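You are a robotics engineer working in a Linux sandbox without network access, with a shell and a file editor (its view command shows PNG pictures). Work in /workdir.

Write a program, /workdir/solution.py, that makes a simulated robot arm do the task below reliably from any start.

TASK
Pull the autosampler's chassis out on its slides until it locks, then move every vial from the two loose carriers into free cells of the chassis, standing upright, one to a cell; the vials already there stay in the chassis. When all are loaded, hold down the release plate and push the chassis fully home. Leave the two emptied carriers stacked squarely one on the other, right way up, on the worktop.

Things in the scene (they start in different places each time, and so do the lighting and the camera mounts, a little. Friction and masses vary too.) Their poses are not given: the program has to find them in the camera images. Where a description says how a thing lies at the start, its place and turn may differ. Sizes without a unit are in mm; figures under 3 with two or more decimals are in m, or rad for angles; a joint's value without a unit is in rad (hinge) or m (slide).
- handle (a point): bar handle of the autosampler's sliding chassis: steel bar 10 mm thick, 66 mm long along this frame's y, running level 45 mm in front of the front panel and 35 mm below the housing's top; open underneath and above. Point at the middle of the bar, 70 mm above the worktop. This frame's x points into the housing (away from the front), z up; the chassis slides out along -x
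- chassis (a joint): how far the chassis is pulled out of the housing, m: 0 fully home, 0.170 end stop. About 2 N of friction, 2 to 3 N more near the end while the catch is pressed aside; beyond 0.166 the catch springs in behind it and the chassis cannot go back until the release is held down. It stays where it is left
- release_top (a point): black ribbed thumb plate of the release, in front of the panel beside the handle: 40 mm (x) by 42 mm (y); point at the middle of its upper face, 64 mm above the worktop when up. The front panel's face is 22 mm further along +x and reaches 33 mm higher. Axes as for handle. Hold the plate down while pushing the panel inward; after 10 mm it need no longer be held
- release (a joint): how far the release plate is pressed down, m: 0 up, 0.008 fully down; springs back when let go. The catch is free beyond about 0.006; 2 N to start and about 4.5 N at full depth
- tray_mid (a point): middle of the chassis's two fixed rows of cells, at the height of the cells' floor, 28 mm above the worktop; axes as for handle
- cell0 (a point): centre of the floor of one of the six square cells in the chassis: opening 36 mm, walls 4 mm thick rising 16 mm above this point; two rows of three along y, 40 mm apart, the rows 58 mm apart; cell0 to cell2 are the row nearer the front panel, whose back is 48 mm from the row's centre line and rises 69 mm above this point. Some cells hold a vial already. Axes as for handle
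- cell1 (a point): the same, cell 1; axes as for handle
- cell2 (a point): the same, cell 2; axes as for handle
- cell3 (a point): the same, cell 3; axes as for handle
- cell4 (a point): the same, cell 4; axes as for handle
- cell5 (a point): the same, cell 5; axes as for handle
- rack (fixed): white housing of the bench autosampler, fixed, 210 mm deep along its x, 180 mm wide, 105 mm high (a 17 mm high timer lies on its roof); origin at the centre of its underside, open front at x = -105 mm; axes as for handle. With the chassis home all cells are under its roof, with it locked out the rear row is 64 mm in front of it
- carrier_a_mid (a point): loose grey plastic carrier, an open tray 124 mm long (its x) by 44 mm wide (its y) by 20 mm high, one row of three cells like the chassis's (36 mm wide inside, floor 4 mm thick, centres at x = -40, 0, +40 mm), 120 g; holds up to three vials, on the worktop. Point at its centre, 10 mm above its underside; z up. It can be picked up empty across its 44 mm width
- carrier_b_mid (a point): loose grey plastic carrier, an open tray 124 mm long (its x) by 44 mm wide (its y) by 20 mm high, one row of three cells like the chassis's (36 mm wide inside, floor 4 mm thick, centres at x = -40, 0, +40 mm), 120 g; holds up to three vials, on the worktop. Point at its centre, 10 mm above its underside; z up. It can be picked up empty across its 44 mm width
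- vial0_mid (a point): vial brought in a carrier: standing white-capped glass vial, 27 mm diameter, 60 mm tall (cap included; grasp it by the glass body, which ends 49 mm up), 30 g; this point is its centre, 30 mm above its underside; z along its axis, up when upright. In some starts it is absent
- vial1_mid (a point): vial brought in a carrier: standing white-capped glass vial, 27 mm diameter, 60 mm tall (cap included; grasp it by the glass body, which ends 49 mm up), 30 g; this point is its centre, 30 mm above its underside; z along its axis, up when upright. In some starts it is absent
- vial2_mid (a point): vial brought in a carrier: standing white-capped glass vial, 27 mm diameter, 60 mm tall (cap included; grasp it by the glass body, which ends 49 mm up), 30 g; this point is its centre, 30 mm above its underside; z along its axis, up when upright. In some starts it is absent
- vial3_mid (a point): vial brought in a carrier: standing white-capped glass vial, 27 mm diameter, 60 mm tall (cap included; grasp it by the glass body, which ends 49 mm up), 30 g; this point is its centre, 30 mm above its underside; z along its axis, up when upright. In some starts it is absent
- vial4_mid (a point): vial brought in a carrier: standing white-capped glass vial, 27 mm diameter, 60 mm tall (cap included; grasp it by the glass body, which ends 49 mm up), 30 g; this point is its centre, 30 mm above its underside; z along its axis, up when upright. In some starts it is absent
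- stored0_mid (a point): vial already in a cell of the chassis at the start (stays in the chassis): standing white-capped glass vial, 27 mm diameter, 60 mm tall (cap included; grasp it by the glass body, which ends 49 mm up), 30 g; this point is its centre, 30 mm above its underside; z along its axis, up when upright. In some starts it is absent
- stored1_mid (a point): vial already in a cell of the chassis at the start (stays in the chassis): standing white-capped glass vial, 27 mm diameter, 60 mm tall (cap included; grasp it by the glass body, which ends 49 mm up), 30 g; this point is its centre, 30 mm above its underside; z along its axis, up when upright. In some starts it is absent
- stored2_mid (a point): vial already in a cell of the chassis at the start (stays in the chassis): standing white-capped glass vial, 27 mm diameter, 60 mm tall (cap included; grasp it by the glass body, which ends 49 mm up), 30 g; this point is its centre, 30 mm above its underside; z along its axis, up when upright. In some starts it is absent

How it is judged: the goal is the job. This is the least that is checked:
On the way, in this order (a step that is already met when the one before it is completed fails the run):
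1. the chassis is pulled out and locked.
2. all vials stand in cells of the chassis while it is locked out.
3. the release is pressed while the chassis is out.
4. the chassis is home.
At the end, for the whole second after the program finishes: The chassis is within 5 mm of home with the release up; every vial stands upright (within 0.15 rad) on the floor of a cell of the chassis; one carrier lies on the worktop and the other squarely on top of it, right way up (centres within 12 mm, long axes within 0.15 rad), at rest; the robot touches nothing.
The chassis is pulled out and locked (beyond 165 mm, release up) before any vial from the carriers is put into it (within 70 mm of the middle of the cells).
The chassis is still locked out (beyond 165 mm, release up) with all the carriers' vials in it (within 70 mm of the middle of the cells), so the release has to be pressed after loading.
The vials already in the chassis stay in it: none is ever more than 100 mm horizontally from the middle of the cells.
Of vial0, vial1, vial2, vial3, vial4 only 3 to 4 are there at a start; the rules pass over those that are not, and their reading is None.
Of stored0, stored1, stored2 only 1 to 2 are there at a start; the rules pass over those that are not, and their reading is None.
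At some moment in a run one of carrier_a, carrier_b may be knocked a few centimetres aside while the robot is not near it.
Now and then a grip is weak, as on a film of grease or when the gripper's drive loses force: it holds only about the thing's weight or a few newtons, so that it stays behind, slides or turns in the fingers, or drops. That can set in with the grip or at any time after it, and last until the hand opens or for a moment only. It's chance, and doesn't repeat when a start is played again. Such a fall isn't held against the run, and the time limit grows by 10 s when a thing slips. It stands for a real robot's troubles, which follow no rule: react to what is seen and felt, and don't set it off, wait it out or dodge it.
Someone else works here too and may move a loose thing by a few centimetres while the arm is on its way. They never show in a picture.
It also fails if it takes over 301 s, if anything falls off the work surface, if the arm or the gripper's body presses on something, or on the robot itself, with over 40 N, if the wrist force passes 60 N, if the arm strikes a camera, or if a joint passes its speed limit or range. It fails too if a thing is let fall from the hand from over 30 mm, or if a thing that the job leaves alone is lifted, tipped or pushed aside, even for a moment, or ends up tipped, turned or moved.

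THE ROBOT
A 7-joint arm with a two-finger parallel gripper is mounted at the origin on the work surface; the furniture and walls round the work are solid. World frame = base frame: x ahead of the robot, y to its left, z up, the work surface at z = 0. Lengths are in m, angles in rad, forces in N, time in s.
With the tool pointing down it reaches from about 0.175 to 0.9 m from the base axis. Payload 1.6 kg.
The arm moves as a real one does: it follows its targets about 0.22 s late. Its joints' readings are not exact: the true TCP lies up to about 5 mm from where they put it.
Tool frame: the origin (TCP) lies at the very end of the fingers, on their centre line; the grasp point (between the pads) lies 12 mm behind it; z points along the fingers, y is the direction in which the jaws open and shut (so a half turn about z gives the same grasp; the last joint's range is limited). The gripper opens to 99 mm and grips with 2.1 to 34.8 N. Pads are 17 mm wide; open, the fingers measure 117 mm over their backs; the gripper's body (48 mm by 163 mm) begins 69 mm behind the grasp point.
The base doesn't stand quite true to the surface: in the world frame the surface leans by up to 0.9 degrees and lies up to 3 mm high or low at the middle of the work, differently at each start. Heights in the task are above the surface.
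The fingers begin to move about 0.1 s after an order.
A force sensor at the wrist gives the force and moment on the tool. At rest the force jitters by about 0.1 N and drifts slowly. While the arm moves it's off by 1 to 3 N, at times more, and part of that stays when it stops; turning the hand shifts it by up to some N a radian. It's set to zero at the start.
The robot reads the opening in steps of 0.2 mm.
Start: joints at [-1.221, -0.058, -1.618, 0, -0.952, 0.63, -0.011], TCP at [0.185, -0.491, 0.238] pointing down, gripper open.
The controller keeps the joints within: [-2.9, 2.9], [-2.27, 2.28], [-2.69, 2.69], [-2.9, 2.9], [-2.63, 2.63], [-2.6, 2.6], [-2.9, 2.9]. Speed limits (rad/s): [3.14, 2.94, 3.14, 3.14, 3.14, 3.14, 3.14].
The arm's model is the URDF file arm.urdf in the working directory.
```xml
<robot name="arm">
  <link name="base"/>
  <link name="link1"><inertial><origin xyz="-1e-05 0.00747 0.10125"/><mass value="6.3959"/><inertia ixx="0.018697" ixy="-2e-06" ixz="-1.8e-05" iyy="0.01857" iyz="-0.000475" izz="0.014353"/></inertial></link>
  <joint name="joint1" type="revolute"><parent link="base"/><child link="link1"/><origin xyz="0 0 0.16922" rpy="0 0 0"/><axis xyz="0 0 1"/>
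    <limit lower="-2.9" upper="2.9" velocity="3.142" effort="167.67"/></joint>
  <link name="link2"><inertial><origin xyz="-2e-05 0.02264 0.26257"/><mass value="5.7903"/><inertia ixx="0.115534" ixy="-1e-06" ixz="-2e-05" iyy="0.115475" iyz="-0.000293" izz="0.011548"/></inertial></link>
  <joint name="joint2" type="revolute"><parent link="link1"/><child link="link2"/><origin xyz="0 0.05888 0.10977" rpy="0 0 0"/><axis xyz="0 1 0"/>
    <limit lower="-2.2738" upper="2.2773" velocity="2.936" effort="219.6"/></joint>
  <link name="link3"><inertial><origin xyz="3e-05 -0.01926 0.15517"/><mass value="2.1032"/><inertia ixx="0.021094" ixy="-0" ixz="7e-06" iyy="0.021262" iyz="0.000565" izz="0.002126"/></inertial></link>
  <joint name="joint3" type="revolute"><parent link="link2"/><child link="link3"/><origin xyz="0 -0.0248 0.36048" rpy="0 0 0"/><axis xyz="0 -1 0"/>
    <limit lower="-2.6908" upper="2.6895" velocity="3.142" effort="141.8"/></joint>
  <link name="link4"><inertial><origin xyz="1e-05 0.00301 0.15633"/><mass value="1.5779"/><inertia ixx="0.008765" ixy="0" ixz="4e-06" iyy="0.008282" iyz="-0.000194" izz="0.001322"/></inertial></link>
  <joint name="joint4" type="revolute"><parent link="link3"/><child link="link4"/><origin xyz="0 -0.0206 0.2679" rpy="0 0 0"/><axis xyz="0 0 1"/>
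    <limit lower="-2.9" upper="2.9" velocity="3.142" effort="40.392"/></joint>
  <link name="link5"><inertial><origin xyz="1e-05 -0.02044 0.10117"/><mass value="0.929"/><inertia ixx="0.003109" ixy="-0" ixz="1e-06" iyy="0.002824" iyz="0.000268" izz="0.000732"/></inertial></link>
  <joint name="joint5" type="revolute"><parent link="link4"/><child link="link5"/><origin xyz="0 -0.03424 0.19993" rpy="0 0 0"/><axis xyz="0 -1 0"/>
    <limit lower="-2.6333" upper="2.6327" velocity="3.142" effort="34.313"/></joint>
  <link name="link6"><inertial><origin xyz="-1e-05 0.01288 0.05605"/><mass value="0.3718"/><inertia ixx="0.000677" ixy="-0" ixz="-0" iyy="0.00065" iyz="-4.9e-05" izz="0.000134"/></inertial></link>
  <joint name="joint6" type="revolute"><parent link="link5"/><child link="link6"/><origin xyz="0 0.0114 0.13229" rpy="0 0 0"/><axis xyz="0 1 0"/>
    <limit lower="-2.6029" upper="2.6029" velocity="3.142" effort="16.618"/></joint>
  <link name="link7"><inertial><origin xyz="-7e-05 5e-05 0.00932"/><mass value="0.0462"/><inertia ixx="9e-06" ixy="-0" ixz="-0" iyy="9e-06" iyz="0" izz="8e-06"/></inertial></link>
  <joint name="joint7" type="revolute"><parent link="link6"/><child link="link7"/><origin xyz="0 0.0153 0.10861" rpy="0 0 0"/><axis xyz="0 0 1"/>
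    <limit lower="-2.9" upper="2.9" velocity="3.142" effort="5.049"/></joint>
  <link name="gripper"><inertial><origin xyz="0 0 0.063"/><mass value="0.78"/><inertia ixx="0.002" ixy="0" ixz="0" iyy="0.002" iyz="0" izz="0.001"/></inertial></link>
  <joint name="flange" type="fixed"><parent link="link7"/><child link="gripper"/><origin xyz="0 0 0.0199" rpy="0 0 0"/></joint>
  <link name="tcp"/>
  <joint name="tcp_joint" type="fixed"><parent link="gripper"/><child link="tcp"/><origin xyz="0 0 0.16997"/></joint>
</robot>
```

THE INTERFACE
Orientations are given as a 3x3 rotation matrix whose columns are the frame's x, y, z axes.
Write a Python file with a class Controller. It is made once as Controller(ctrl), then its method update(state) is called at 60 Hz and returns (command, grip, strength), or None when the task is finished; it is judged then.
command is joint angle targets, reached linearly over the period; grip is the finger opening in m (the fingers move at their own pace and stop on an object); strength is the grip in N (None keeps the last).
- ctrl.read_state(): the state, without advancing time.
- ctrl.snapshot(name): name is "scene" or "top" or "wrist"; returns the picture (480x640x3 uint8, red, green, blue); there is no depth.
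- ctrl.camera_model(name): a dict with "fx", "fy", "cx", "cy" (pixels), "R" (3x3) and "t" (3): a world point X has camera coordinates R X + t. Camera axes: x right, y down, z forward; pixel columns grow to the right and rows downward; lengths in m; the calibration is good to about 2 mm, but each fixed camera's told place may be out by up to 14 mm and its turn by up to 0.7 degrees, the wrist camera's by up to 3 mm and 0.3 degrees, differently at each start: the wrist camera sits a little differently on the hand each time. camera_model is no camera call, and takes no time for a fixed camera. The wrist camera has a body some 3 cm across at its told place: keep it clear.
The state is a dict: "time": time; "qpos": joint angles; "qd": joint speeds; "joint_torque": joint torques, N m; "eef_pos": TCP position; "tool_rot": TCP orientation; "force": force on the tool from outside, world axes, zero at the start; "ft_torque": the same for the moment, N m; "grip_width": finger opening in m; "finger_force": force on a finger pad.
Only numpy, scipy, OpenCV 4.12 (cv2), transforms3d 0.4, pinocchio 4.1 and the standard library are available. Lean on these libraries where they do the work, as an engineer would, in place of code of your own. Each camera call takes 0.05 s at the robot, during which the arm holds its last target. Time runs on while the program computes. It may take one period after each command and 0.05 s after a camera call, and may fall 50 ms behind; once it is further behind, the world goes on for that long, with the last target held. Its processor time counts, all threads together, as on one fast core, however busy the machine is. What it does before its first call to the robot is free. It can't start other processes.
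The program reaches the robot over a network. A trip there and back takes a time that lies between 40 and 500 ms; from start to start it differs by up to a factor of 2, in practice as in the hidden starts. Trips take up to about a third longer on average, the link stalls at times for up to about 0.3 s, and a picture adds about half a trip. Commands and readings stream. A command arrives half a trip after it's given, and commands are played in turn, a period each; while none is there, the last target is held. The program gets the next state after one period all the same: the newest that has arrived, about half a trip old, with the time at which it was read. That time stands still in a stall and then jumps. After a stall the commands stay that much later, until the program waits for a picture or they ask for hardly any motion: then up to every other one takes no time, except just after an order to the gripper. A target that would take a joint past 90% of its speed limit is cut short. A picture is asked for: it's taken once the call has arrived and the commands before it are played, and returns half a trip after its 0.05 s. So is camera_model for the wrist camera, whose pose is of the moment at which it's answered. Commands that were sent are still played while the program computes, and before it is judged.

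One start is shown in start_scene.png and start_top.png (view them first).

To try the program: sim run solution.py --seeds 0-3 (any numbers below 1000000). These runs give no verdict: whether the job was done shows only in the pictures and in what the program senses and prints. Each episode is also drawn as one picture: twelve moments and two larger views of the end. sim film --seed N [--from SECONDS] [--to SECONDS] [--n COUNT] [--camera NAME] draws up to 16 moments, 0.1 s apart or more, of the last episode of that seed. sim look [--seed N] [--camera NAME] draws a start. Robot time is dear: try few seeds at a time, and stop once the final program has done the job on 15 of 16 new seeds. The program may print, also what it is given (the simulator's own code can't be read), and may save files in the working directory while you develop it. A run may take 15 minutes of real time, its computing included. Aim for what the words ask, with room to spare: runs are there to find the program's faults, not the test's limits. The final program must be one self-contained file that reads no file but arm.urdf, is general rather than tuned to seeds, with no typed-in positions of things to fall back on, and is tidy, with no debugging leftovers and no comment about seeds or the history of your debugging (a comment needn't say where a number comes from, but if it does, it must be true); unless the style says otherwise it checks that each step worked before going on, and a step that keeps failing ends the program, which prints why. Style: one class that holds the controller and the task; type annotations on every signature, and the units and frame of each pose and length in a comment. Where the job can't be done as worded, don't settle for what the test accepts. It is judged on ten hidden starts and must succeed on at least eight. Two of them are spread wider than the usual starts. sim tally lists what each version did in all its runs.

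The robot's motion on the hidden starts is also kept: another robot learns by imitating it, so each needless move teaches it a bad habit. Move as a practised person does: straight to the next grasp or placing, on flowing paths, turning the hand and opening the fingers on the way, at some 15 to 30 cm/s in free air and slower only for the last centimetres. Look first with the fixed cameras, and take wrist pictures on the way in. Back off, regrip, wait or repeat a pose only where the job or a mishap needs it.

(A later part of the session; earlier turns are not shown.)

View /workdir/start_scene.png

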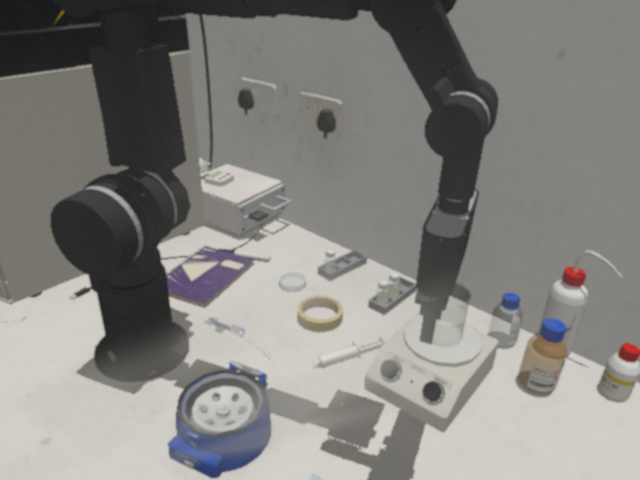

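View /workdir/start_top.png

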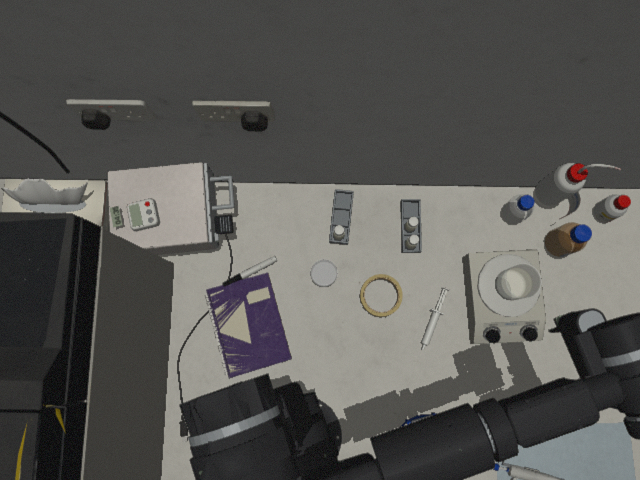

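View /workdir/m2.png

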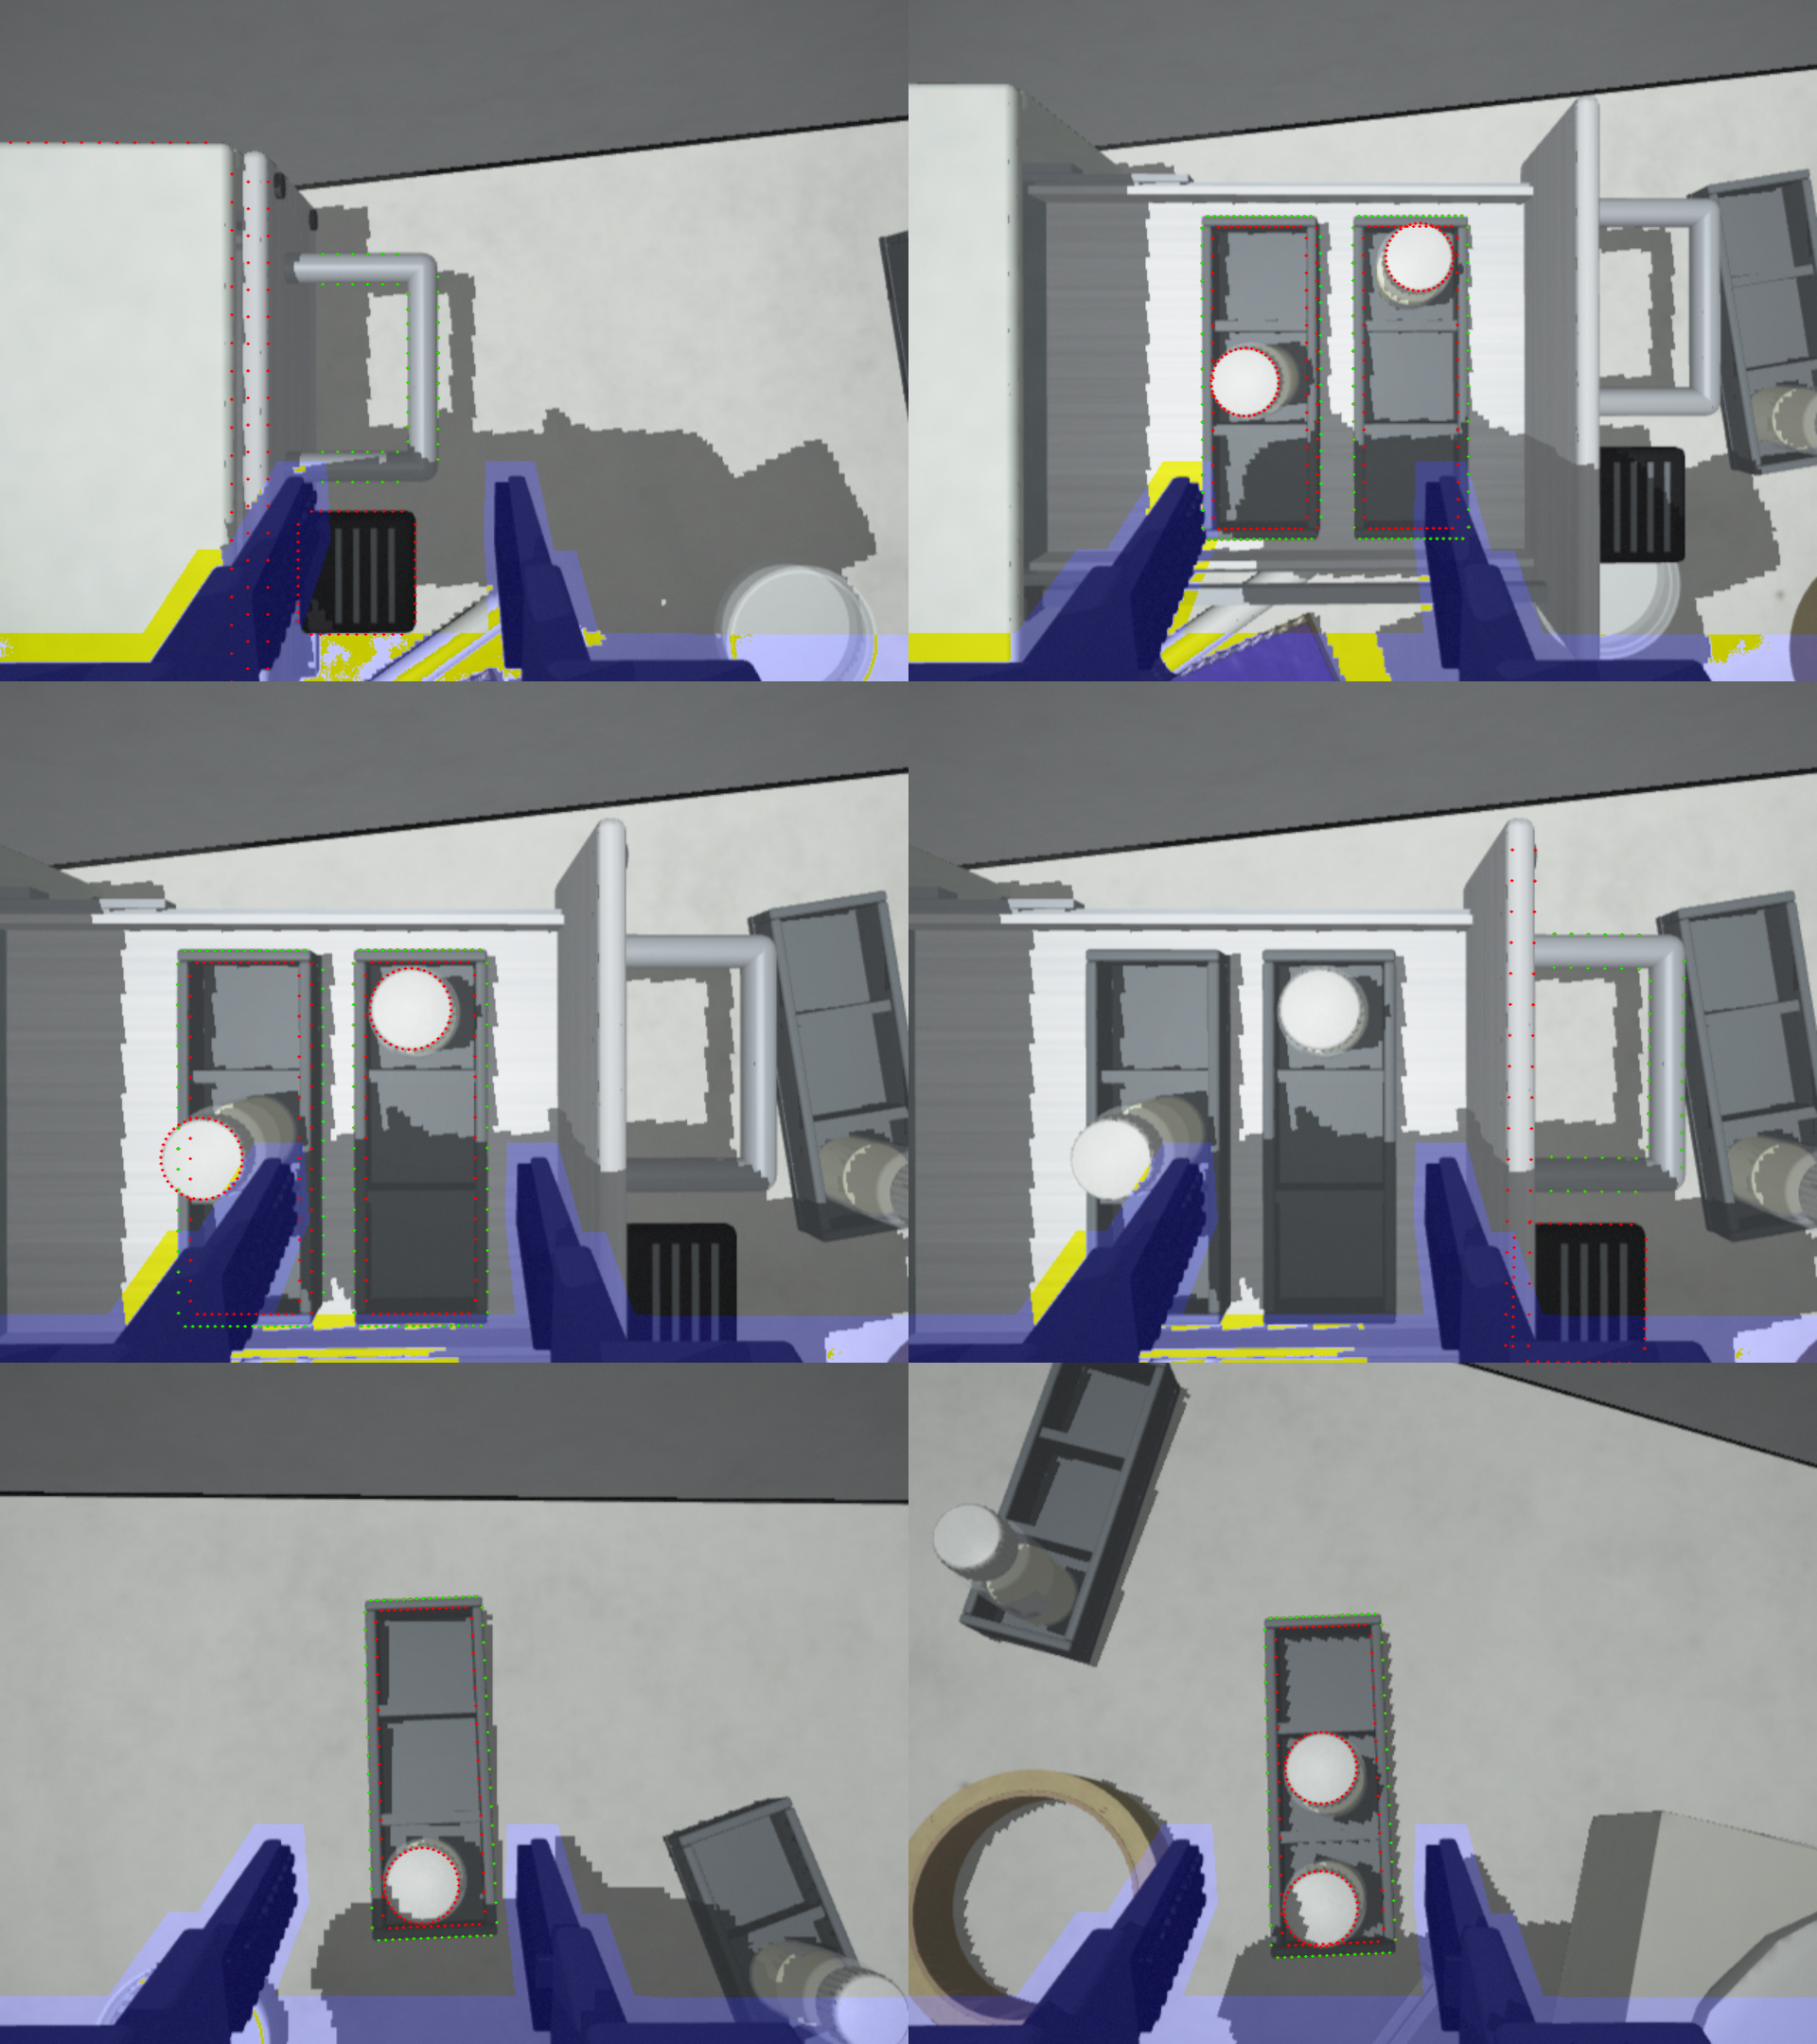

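```bash
cd /workdir; python - <<'E'
s=open('solution.py').read()
s=s.replace("TRAY_MID = np.array([0.128","TRAY_MID = np.array([0.130")
s=s.replace("for x in (0.045, 0.051)]","for x in (0.0455, 0.052)]")
s=s.replace("HOUSING_FRONT = 0.053 ","PANEL_FRONT = 0.045                     # x of the front panel's face\nHOUSING_FRONT = 0.054 ")
s=s.replace("CAP_RADIUS = 0.011\n","CAP_RADIUS = 0.011\n")
s=s.replace("VIAL_GRASP = 0.038 ","FINGER = 0.008         # m, thickness of a finger's blade\nVIAL_GRASP = 0.038 ")
s=s.replace("""(0.010, (-0.002, 0.009), (0.002, -0.042)), (0.013, (-0.002, 0.012), (-0.040, -0.078)),
                        (0.024, (-0.06, 0.06), (-0.076, -0.085))):""","""(0.009, (-0.0015, 0.008), (0.0, -0.044)), (0.013, (0.0, 0.012), (-0.042, -0.079)),
                        (0.0235, (0.0, 0.028), (-0.078, -0.081))):""")
s=s.replace("""                pixels = self.project(view, box @ tool.rotation.T + tool.translation)
                cv2.fillConvexPoly(view.hidden, cv2.convexHull(pixels.astype(np.int32)), 1)
        return view
""","""                self.hide(view, box @ tool.rotation.T + tool.translation)
        view.tcp = tool.translation.copy()
        return view

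    def hide(self, view: View, points: Array) -> None:
        \"\"\"Mark what lies behind the convex hull of points (m, world frame) as hidden.\"\"\"
        cv2.fillConvexPoly(view.hidden, cv2.convexHull(self.project(view, points).astype(np.int32)), 1)
""")
s=s.replace("np.array([0.175, -0.7])","np.array([0.25, -0.6])").replace("(150, 350)","(110, 300)")
s=s.replace("""        shade = 3 * np.clip(view.tint - np.median(view.tint), -0.1, 0.12) - view.luma
""","""        shade = blue * np.clip(view.tint - np.median(view.tint[::8, ::8]), -0.1, 0.12) - view.luma
""").replace("z: float, count: int) -> list[Array]:","z: float, blue: float) -> list[Array]:").replace("for _ in range(count):\n            row","for _ in range(24):\n            row")
s=s.replace("""for a dark, bluish rectangle of this size (m) at height z
        (m, world frame), anywhere in front of the arm and within its reach.""","""for a dark rectangle of this size (m) at height z (m, world
        frame) anywhere in front of the arm, the best first; blue weighs a bluish colour.""")
s=s[:s.index("    def find_chassis")]+'''    def find_chassis(self, view: View) -> Array:
        """Pose of the closed chassis in the top picture, found by its black release plate."""
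        edges = self.closed_edges(view.eye)[::2]
        for plate in self.dark_patches(view, (0.040, 0.042), RELEASE[2], 0.0):
            poses = [np.r_[plate[:3] - self.turn(yaw) @ (RELEASE * (1, 1, 0)), yaw] for yaw in np.arange(0, 2 * np.pi, 0.08)]
            guess = min(poses, key=lambda pose: self.misfit(view, edges, pose[None, :3], pose[3], 5.0)[0])
            pose, match = self.fit(view, self.closed_edges, guess, 0.012, 0.1, rise=False)
            if match > 0.55:
                return pose
        raise RuntimeError("the autosampler is not in the top picture")

    def find_carriers(self, view: View) -> list[Array]:
        """Poses of the two carriers in the top picture."""
        fits, best = [], []
        for guess in self.dark_patches(view, CARRIER_SIZE[:2], CARRIER_SIZE[2], 3.0):
            fits.append(self.fit(view, self.carrier_edges, guess, 0.004, 0.08, rise=False))
            fits.sort(key=lambda fit: -fit[1])
            best = fits[:1] + [fit for fit in fits if not self.overlap(fit[0], fits[0][0])][:1]
            if len(best) == 2 and best[1][1] > 0.6:
                break
        if len(best) < 2 or best[1][1] < 0.48:
            raise RuntimeError("the two carriers are not in the top picture")
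        return [pose for pose, _ in best]

    def overlap(self, a: Array, b: Array) -> bool:
        """Whether carriers at these two poses would take up much the same place."""
        return bool(np.all(np.abs((a - b)[:3] @ self.turn(b[3]))[:2] < 0.8 * CARRIER_SIZE[:2]))

    def vial_in(self, view: View, cell: Array) -> Array | None:
        """Underside (m, world frame) of the vial standing on this cell floor (m, world frame), if any."""
        cap, match = self.fit(view, self.cap_edges, np.r_[cell + (0, 0, VIAL_HEIGHT), 0.0], 0.006, 0.0, rise=False)
        return cap[:3] - (0, 0, VIAL_HEIGHT) if match > 0.47 else None

    def looks_empty(self, view: View, carrier: Array) -> bool:
        """Whether the top picture shows bare floor wherever a cap could be in the carrier."""
        def brightness(points: Array) -> Array:
            pixels = self.project(view, self.point(carrier, points)).astype(np.float32)
            return cv2.remap(view.luma, pixels[None, :, 0], pixels[None, :, 1], cv2.INTER_LINEAR)[0]
        caps = brightness(CARRIER_CELLS + (0, 0, VIAL_HEIGHT))
        around = brightness(np.array([(x, y, 0.0) for x in (-0.04, 0.0, 0.04) for y in (-0.04, 0.04)]))
        return bool(np.ptp(caps) < 0.2 and caps.max() < np.median(around) - 0.25)
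'''
task='''    # ---------------------------------------------------------------- the job

    def job(self) -> Steps:
        view = self.make_view(self.ctrl.snapshot("top"), self.ctrl.camera_model("top"))
        self.calibrate_wrist()
        self.chassis = self.find_chassis(view)
        self.carriers = sorted(self.find_carriers(view), key=lambda pose: np.linalg.norm((pose - self.chassis)[:2]))
        stocked = [index for index, pose in enumerate(self.carriers) if not self.looks_empty(view, pose)]
        yield from self.open_chassis()
        for index in stocked:
            yield from self.empty_carrier(index)
        yield from self.check_load()
        yield from self.close_chassis()
        yield from self.stack_carriers()

    @staticmethod
    def heading(yaw: float) -> float:
        """Of the two hand yaws along a line at yaw (rad), the one that leans away from the wall."""
        return (yaw + np.pi / 2) % np.pi - np.pi / 2

    def over_chassis(self, local: Sequence[float]) -> Array:
        """Hand pose with the TCP at a point (m, chassis frame) and the jaws along the slides."""
        return np.r_[self.point(self.chassis, local), self.heading(self.chassis[3] - np.pi / 2), LEAN]

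    def over_carrier(self, carrier: Array, z: float) -> Array:
        """Hand pose with the TCP z (m) above the carrier's underside and all of it in view."""
        yaw = self.heading(carrier[3])
        return np.r_[carrier[:3] + self.turn(yaw) @ (-0.015, 0.0, z), yaw, LEAN]

    def way_to(self, goal: Array, speed: float = FAST) -> list[tuple[Array, float]]:
        """Legs that lift the fingers clear of the things they are among and go on to a hand pose."""
        clear = self.chassis[2] + self.clearance
        return [(self.at_height(self.hand, max(self.hand[2], clear)), speed), (goal, speed)]

    def push_on_tool(self, direction: Array, rest: Array) -> float:
        """Force (N) with which the tool pushes along direction (world frame), rest being the idle reading."""
        return float((rest - self.state["force"]) @ direction)

    def open_chassis(self) -> Steps:
        """Pull the handle to the end stop. The light grip lets the jaws give way there, which
        bounds the force."""
        self.opening = 0.034
        yield from self.move((self.over_chassis((0.0, 0.03, 0.155)), FAST))
        view = yield from self.look()
        pose, match = self.fit(view, self.closed_edges, self.chassis, 0.04, 0.08)
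        if match < 0.4:
            raise RuntimeError("the wrist camera does not find the handle")
        # The top camera's error is much the same for the carriers.
        self.carriers = [carrier + (pose - self.chassis) * (1, 1, 1, 0) for carrier in self.carriers]
        self.chassis = pose
        outward = -self.turn(pose[3])[:, 0]
        grasp = self.grasp_pose(self.point(pose, HANDLE + (0, 0, 0.002)), self.over_chassis(HANDLE)[3])
        yield from self.move((self.shifted(grasp, (0, 0, 0.045)), NEAR), (grasp, NEAR), blend=0.02)
        yield from self.arrive(0.004)
        rest = self.state["force"].copy()

        def at_stop() -> bool:
            return self.push_on_tool(outward, rest) > 10.0

        def gaping() -> bool:
            return self.state["grip_width"] > 0.016

        for _ in range(TRIES):
            if not (yield from self.close(7.0, 0.010)) and self.state["grip_width"] < 0.007:
                raise RuntimeError("the fingers missed the handle")
            legs = [(self.shifted(grasp, outward * out), speed) for out, speed in ((TRAVEL - 0.012, 0.15), (TRAVEL + 0.005, SLOW))
                    if out > (self.hand - grasp)[:3] @ outward]
            if (yield from self.move(*legs, stop=gaping)):
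                yield from self.until(lambda: at_stop() or gaping(), 1.0)
                yield from self.feel(outward, 0.004, lambda at: at + 0.003, lambda: at_stop() or gaping())
            stopped = at_stop()
            out = (self.state["eef_pos"] - grasp[:3]) @ outward - (self.state["grip_width"] - 0.010) / 2
            if stopped and out > TRAVEL - 0.006:
                self.chassis = pose + np.r_[outward * TRAVEL, 0.0]
                self.opening = 0.028
                yield from self.move((self.shifted(grasp, outward * (TRAVEL + 0.002)), SLOW))
                yield from self.let_go(0.028)
                self.clearance = 0.110
                return
            print("The handle slipped; gripping it again.")
            yield from self.arrive()
            yield from self.let_go(self.state["grip_width"] + 0.008)
        raise RuntimeError("the chassis does not come out to its stop")

    def see_carrier(self, index: int, opening: float) -> Steps:
        """Go over a carrier with the fingers open (m) and measure its pose afresh; returns the picture."""
        height = LOOK_HEIGHT
        for _ in range(TRIES):
            guess = self.carriers[index]
            yield from self.move(*self.way_to(self.over_carrier(guess, height)), opening=opening)
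            self.clearance = 0.0
            view = yield from self.look()
            pose = self.locate_carrier(view, index)
            if pose is None:
                height += 0.05
                continue
            self.carriers[index] = pose
            if height == LOOK_HEIGHT and np.linalg.norm((pose - guess)[:2]) < 0.02 and abs(pose[3] - guess[3]) < 0.2:
                return view
            print("The carrier has moved; following it.")
            height = LOOK_HEIGHT
        raise RuntimeError("the wrist camera does not find a carrier")

    def locate_carrier(self, view: View, index: int) -> Array | None:
        """Pose of a carrier in a wrist picture, sought farther afield if it is not where it was."""
        guess, other = self.carriers[index], self.carriers[1 - index]
        pose, match = self.fit(view, self.carrier_edges, guess, 0.012, 0.08)
        if match < 0.62:
            if not self.overlap(guess, other):
                self.hide(view, self.point(other, self.box(CARRIER_SIZE + (0.004, 0.004, 0.0))))
            pose, match = max((pose, match), self.fit(view, self.carrier_edges, guess, 0.07, 0.6), key=lambda fit: fit[1])
        return pose if match > 0.45 else None

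    def empty_carrier(self, index: int) -> Steps:
        """Move all the vials of a carrier into the chassis."""
        mishaps = 0
        while mishaps < TRIES:
            view = yield from self.see_carrier(index, 0.044)
            carrier = self.carriers[index]
            vials = [vial for cell in self.point(carrier, CARRIER_CELLS) if (vial := self.vial_in(view, cell)) is not None]
            if not vials:
                return
            nearest = min(vials, key=lambda vial: vial[0])
            if (yield from self.pick_vial(nearest, self.heading(carrier[3]))) and (yield from self.place_vial()):
                if len(vials) == 1:
                    return
            else:
                print("The vial did not come along.")
                mishaps += 1
        raise RuntimeError("a vial keeps slipping")

    def take(self, grasp: Array, funnel: float, strength: float, width: float) -> Steps:
        """Come down on a hand pose, straight for the last funnel (m), and grip a thing of this width (m)."""
        rest = self.state["force"].copy()
        if not (yield from self.move((self.shifted(grasp, (0, 0, funnel)), NEAR), (self.shifted(grasp, (0, 0, 0.012)), NEAR),
                                     (grasp, 2 * SLOW), blend=0.02, stop=lambda: self.push_on_tool(DOWN, rest) > 8.0)):
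            return False
        yield from self.arrive(0.004)
        return (yield from self.close(strength, width))

    def pick_vial(self, vial: Array, yaw: float) -> Steps:
        """Grip the vial standing at this place (m, world frame)."""
        held = yield from self.take(self.grasp_pose(vial + (0, 0, VIAL_GRASP), yaw), 0.048, 8.0, VIAL_WIDTH)
        if not held:
            yield from self.let_go(0.044)
        self.clearance = CARRY_HEIGHT if held else LOOK_HEIGHT
        return held

    def vial_lost(self) -> bool:
        return self.state["grip_width"] < 0.012

    def held_vial(self, view: View) -> Array:
        """Underside of the held vial from the TCP (m, world axes); marks the vial as hidden in view."""
        top = view.tcp - PAD_DEPTH * self.tool_rotation(self.hand)[:, 2] + (0, 0, VIAL_HEIGHT - VIAL_GRASP)
        cap, match = self.fit(view, self.cap_edges, np.r_[top, 0.0], 0.008, 0.0, rise=False)
        if match < 0.7:
            cap, match = max([self.fit(view, self.cap_edges, np.r_[top - (0, 0, slide), 0.0], 0.008, 0.0)
                              for slide in (0.0, 0.008, 0.016)], key=lambda fit: fit[1])
        if match > 0.45:
            top = cap[:3]
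        ring = self.cap_edges(top)[:, :3] * (0.015 / CAP_RADIUS)
        self.hide(view, np.vstack([top + ring, top + ring - (0, 0, VIAL_HEIGHT)]))
        return top - (0, 0, VIAL_HEIGHT) - view.tcp

    def see_cells(self, view: View) -> list[bool]:
        """Measure the chassis in a picture of all its cells; returns which hold a standing vial."""
        pose, match = self.fit(view, self.tray_edges, self.chassis, 0.012, 0.02)
        if match < 0.4 or np.linalg.norm((pose - self.chassis)[:2]) > 0.008:
            raise RuntimeError("the cells are not where the locked chassis should have them")
        self.chassis = pose
        return [self.vial_in(view, cell) is not None for cell in self.point(pose, CELLS)]

    def free_cell(self) -> int:
        if all(self.filled):
            raise RuntimeError("the chassis has no free cell left")
        return self.filled.index(False)

    def place_vial(self) -> Steps:
        """Carry the held vial to a free cell and stand it there; False if it is lost on the way."""
        for _ in range(TRIES):
            spot = OVERVIEW if self.filled is None else np.r_[CELLS[self.free_cell()][:2], CARRY_HEIGHT]
            yield from self.move(*self.way_to(self.over_chassis(spot)), stop=self.vial_lost)
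            view = yield from self.look()
            if self.vial_lost():
                return False
            underside = self.held_vial(view)
            if self.filled is None:
                self.filled = self.see_cells(view)
            else:
                pose, match = self.fit(view, self.tray_edges, self.chassis, 0.003, 0.0, rise=False)
                if match > 0.4:
                    self.chassis = pose
            cell = self.free_cell()
            goal = self.shifted(self.over_chassis(CELLS[cell]), -underside)
            rest = self.state["force"].copy()

            def touches() -> bool:
                return self.push_on_tool(DOWN, rest) > 5.0

            yield from self.move((self.at_height(goal, self.hand[2]), NEAR), (self.shifted(goal, (0, 0, 0.022)), NEAR), (goal, SLOW),
                                 blend=0.015, stop=lambda: touches() or self.vial_lost())
            yield from self.until(lambda: self.lag() < 0.003 or touches(), 1.5)
            if self.state["eef_pos"][2] < goal[2] + 0.010:
                yield from self.let_go(0.040)
                self.filled[cell] = True
                self.clearance = 0.130
                return True
            print("The vial did not go into its cell; lifting it to look again.")
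        raise RuntimeError("a vial does not go into its cell")

    def check_load(self) -> Steps:
        """On the way to the release, see that every vial stands in its cell."""
        yield from self.move(*self.way_to(self.over_chassis(OVERVIEW)), opening=0.020)
        view = yield from self.look()
        if self.see_cells(view) != self.filled:
            raise RuntimeError("a vial is not standing in its cell")

    def close_chassis(self) -> Steps:
        """Hold the release down with the fingertips and push the panel with a finger's back. The
        jaws are ajar and weak, so they give way when the chassis is home."""
        self.opening, self.strength = 0.020, 6.0
        inward = self.turn(self.chassis[3])[:, 0]
        against = PANEL_FRONT - self.opening / 2 - FINGER      # x of the TCP as it pushes (m, chassis frame)
        for _ in range(TRIES):
            above = self.over_chassis((against - 0.004, RELEASE[1], RELEASE[2] + 0.006))
            yield from self.move((self.over_chassis((0.005, RELEASE[1], 0.130)), FAST), (above, NEAR), blend=0.025)
            yield from self.arrive(0.004)
            rest = self.state["force"].copy()
            if (yield from self.press_release(rest)):
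                start = self.hand[:3].copy()

                def blocked() -> bool:
                    return self.push_on_tool(inward, rest) > 9.0

                yield from self.feel(inward, 0.030, lambda at: at + 0.009,
                                     lambda: blocked() or (self.state["eef_pos"] - start) @ inward > 0.018)
                if not blocked():
                    break
            print("The catch did not come free; pressing again.")
        else:
            raise RuntimeError("the release does not free the chassis")
        z = RELEASE[2] + 0.007
        home = self.over_chassis((against + TRAVEL, RELEASE[1], z))
        yield from self.move((self.over_chassis((against + 0.06, RELEASE[1], z)), NEAR),
                             (self.shifted(home, -0.02 * inward), 0.15), (self.shifted(home, -0.004 * inward), 2 * SLOW))
        stopped = yield from self.feel(inward, 0.012, lambda at: at + 0.008, blocked)
        short = (home[:3] - self.state["eef_pos"]) @ inward
        yield from self.move((self.shifted(home, (0, 0, 0.015) - 0.012 * inward), NEAR))
        if not stopped or short > 0.005:
            raise RuntimeError("the chassis does not go home")
        self.clearance = 0.115

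    def press_release(self, rest: Array) -> Steps:
        """Press the plate under the fingertips to the end of its stroke; rest is the idle force (N)."""
        free = 0.0      # m: the deepest advance at which the fingers touched nothing

        def lead(at: float) -> float:
            nonlocal free
            if self.state["finger_force"] < 0.25 and self.push_on_tool(DOWN, rest) < 2.0:
                free = at
            return max(free + RELEASE_STROKE, at + 0.001)

        start = self.hand[2]
        bottomed = yield from self.feel(DOWN, 0.020, lead, lambda: self.push_on_tool(DOWN, rest) > 6.5)
        depth = self.state["eef_pos"][2]
        yield from self.move((self.at_height(self.hand, depth), SLOW))
        return bottomed and start - depth > 0.007

    def stack_carriers(self) -> Steps:
        """Put the first carrier on the second and see that it lies squarely there."""
        for _ in range(TRIES):
            yield from self.see_carrier(0, 0.062)
            upper, lower = self.carriers
            skew = self.heading(upper[3] - lower[3])
            if np.linalg.norm((upper - lower)[:2]) < 0.006 and abs(skew) < 0.08 and upper[2] - lower[2] > 0.012:
                return
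            grasp = self.grasp_pose(self.point(upper, (0, 0, CARRIER_GRASP)), self.heading(upper[3]))
            if (yield from self.take(grasp, 0.035, 12.0, CARRIER_SIZE[1])):
                yield from self.set_on_lower(upper[:3] - grasp[:3])
            yield from self.let_go(0.060)
            self.clearance = 0.06
        raise RuntimeError("the carriers do not stay stacked")

    def set_on_lower(self, underside: Array) -> Steps:
        """Carry the held carrier, its underside this far (m, world axes) from the TCP, onto the other."""
        def lost() -> bool:
            return self.state["grip_width"] < CARRIER_SIZE[1] - 0.006

        underside = underside @ self.turn(self.hand[3])
        lower = self.carriers[1]
        beside = self.over_carrier(lower, 0.058)
        across = self.turn(beside[3])[:, 1]
        beside = self.shifted(beside, across * np.copysign(0.06, (self.hand - beside)[:3] @ across))
        yield from self.move((self.at_height(self.hand, beside[2]), NEAR), (beside, FAST), blend=0.025, stop=lost)
        view = yield from self.look()
        if lost():
            print("The carrier did not come along.")
            return
        held = np.r_[view.tcp + self.turn(self.hand[3]) @ underside, self.hand[3]]
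        seen, match = self.fit(view, self.carrier_edges, held, 0.012, 0.03, rise=False)
        if match > 0.45:
            held = seen
        self.hide(view, self.point(held, self.box(CARRIER_SIZE + (0.003, 0.003, 0.0))))
        self.carriers[0] = held
        lower = self.locate_carrier(view, 1)
        if lower is None:
            raise RuntimeError("the wrist camera does not find the lower carrier")
        swing = self.heading(lower[3] - held[3])
        self.carriers = [lower + (0, 0, CARRIER_SIZE[2], 0), lower]
        goal = np.r_[self.carriers[0][:3] + self.turn(swing) @ (view.tcp - held[:3]), self.hand[3] + swing, LEAN]
        rest = self.state["force"].copy()

        def touches() -> bool:
            return self.push_on_tool(DOWN, rest) > 4.0

        self.strength = 8.0
        yield from self.move((self.shifted(goal, (0, 0, 0.025)), NEAR), (goal, SLOW), blend=0.012, stop=lambda: touches() or lost())
        yield from self.until(lambda: self.lag() < 0.002 or touches(), 1.5)

'''
s=s.replace("    # ---------------------------------------------------------------- TASK\n\n",task)
s=s.replace("PANEL_FRONT =","OVERVIEW = np.array([0.130, 0.092, 0.150])     # TCP from which the wrist camera sees all six cells\nPANEL_FRONT =")
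s=s.replace("TRIES = 4","DOWN = np.array([0.0, 0.0, -1.0])\nTRIES = 4")
s=s.replace("        self.script = self.job()","        self.clearance = 0.0                    # m above the worktop to rise to before leaving\n        self.script = self.job()")
s=s.replace('''blend: float = 0.04,
             stop: Callable[[], bool] = lambda: False) -> Steps:
        """Flow through the legs (see plan); returns False if stop() cut the move short."""
        for hand in self.plan(legs, blend):
            if stop():
                return False
''','''blend: float = 0.04, opening: float | None = None,
             stop: Callable[[], bool] = lambda: False) -> Steps:
        """Flow through the legs (see plan), setting the fingers to opening (m) on the way; returns
        False if stop() cut the move short."""
        path = self.plan(legs, blend)
        for tick, hand in enumerate(path):
            if stop():
                return False
            if opening is not None and tick == 3 * len(path) // 4:
                self.opening = opening
''')
s=s.replace('''    def finger_edges(''','''    @staticmethod
    def box(size: Array) -> Array:
        """Corners (m) of a box of this size (m) about the centre of its underside."""
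        return (np.indices((2, 2, 2)).reshape(3, -1).T - (0.5, 0.5, 0.0)) * size

    def finger_edges(''')
open('solution.py','w').write(s)
E
cat > dev/wrap.py <<'E'

import pickle as _pk, sys as _sys, os as _os
np.set_printoptions(precision=4,suppress=True,linewidth=160)
_Base=Controller
class _Spy:
    def __init__(s,c,o): s.c=c; s.o=o
    def read_state(s): return s.c.read_state()
    def camera_model(s,n):
        m=s.c.camera_model(n); s.o._w(('cam',n,m)); return m
    def snapshot(s,n):
        im=s.c.snapshot(n); s.o._w(('pic',n,im,s.c.read_state(),_sys._getframe(3).f_code.co_name if n=='wrist' else '')); return im
class Controller(_Base):
    def __init__(s,c):
        s._id='%08x'%int.from_bytes(_os.urandom(4)); s._f=open('/workdir/data/run_%s.pkl'%s._id,'wb'); print('LOG',s._id); s._ph=None
        super().__init__(_Spy(c,s))
    def _w(s,x): _pk.dump(x,s._f); s._f.flush()
    def fit(s,view,model,guess,span,swing,rise=True):
        p,m=super().fit(view,model,guess,span,swing,rise)
        s._w(('fit',getattr(model,'__name__','?'),np.array(guess),span,swing,rise,p,m,_sys._getframe(1).f_code.co_name)); return p,m
    def update(s,st):
        r=super().update(st)
        g=s.script; names=[]
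        while g is not None and hasattr(g,'gi_code'): names.append(g.gi_code.co_name); g=g.gi_yieldfrom
        s._w(('st',st,s.hand.copy(),s.joints.copy(),s.opening,'/'.join(names[1:])))
        return r
E
cat > dev/go.sh <<'E'
#!/bin/bash
cd /workdir; cat solution.py dev/wrap.py > dev/run.py; sim run dev/run.py --seeds $1 | tee dev/last.txt | grep -v drawn
python - <<'P'
import re,os
t=open('dev/last.txt').read()
for m in re.finditer(r'seed (\d+):.*?LOG (\w+)',t,re.S): os.replace(f'data/run_{m[2]}.pkl',f'data/s{m[1]}.pkl')
P
E
chmod +x dev/go.sh; cat > dev/t1.py <<'E'
from v import *
ims=[]
for f in sorted(glob.glob('data/tl/*')):
    im=cv2.imread(f)[...,::-1].copy(); t=time.process_time(); v=c.make_view(im,D['top'][1]); t1=time.process_time()
    try: p=c.find_chassis(v); t2=time.process_time();fs=c.find_carriers(v)
    except RuntimeError as e: print(f,e); continue
    print(round(t2-t1,2),round(time.process_time()-t2,2),end=' | ')
    o=big(im,1); draw(o,v,c.closed_edges,p)
    for x in fs: draw(o,v,c.carrier_edges,x,1,(255,0,255) if c.looks_empty(v,x) else None)
    ims.append(o[150:300,100:500])
sheet(ims,5,'m1.png')
E
python dev/t1.py
```

View /workdir/m1.png

```text
0.19 0.44 | 0.18 0.22 | 0.19 0.23 | 0.19 0.2 | 0.25 0.2 | 0.2 0.19 | 0.19 0.21 | 0.32 0.21 | 0.19 0.21 | 0.19 0.2 | 0.23 0.21 | 0.18 0.25 | 0.21 0.21 | 0.21 0.2 | 0.21 0.22 | 0.18 0.22 | 0.2 0.21 | 0.19 0.2 | 0.2 0.22 | 0.2 0.22 | 0.22 0.21 | 0.19 0.19 | 0.18 0.2 | 0.18 0.2 | 0.21 0.21 | 0.19 0.2 | 0.19 0.21 | 0.2 0.22 | 0.19 0.21 | 0.2 0.22 | 0.23 0.21 | 0.2 0.23 | 0.19 0.2 | 0.19 0.21 | 0.19 0.21 | 0.21 0.22 | 0.22 0.2 | 0.19 0.21 | 0.2 0.22 | 0.19 0.2 | 0.2 0.21 | 0.18 0.22 | 0.23 0.21 | 0.18 0.21 | 0.21 0.2 | 0.19 0.21 | 0.19 0.21 | 0.18 0.21 | 0.19 0.2 | 0.19 0.22 | 0.19 0.19 | 0.18 0.43 | 0.19 0.21 | 0.18 0.2 | 0.18 0.19 | 0.19 0.19 | 0.18 0.19 | 0.2 0.18 | 0.18 0.21 | 0.19 0.22 |
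```

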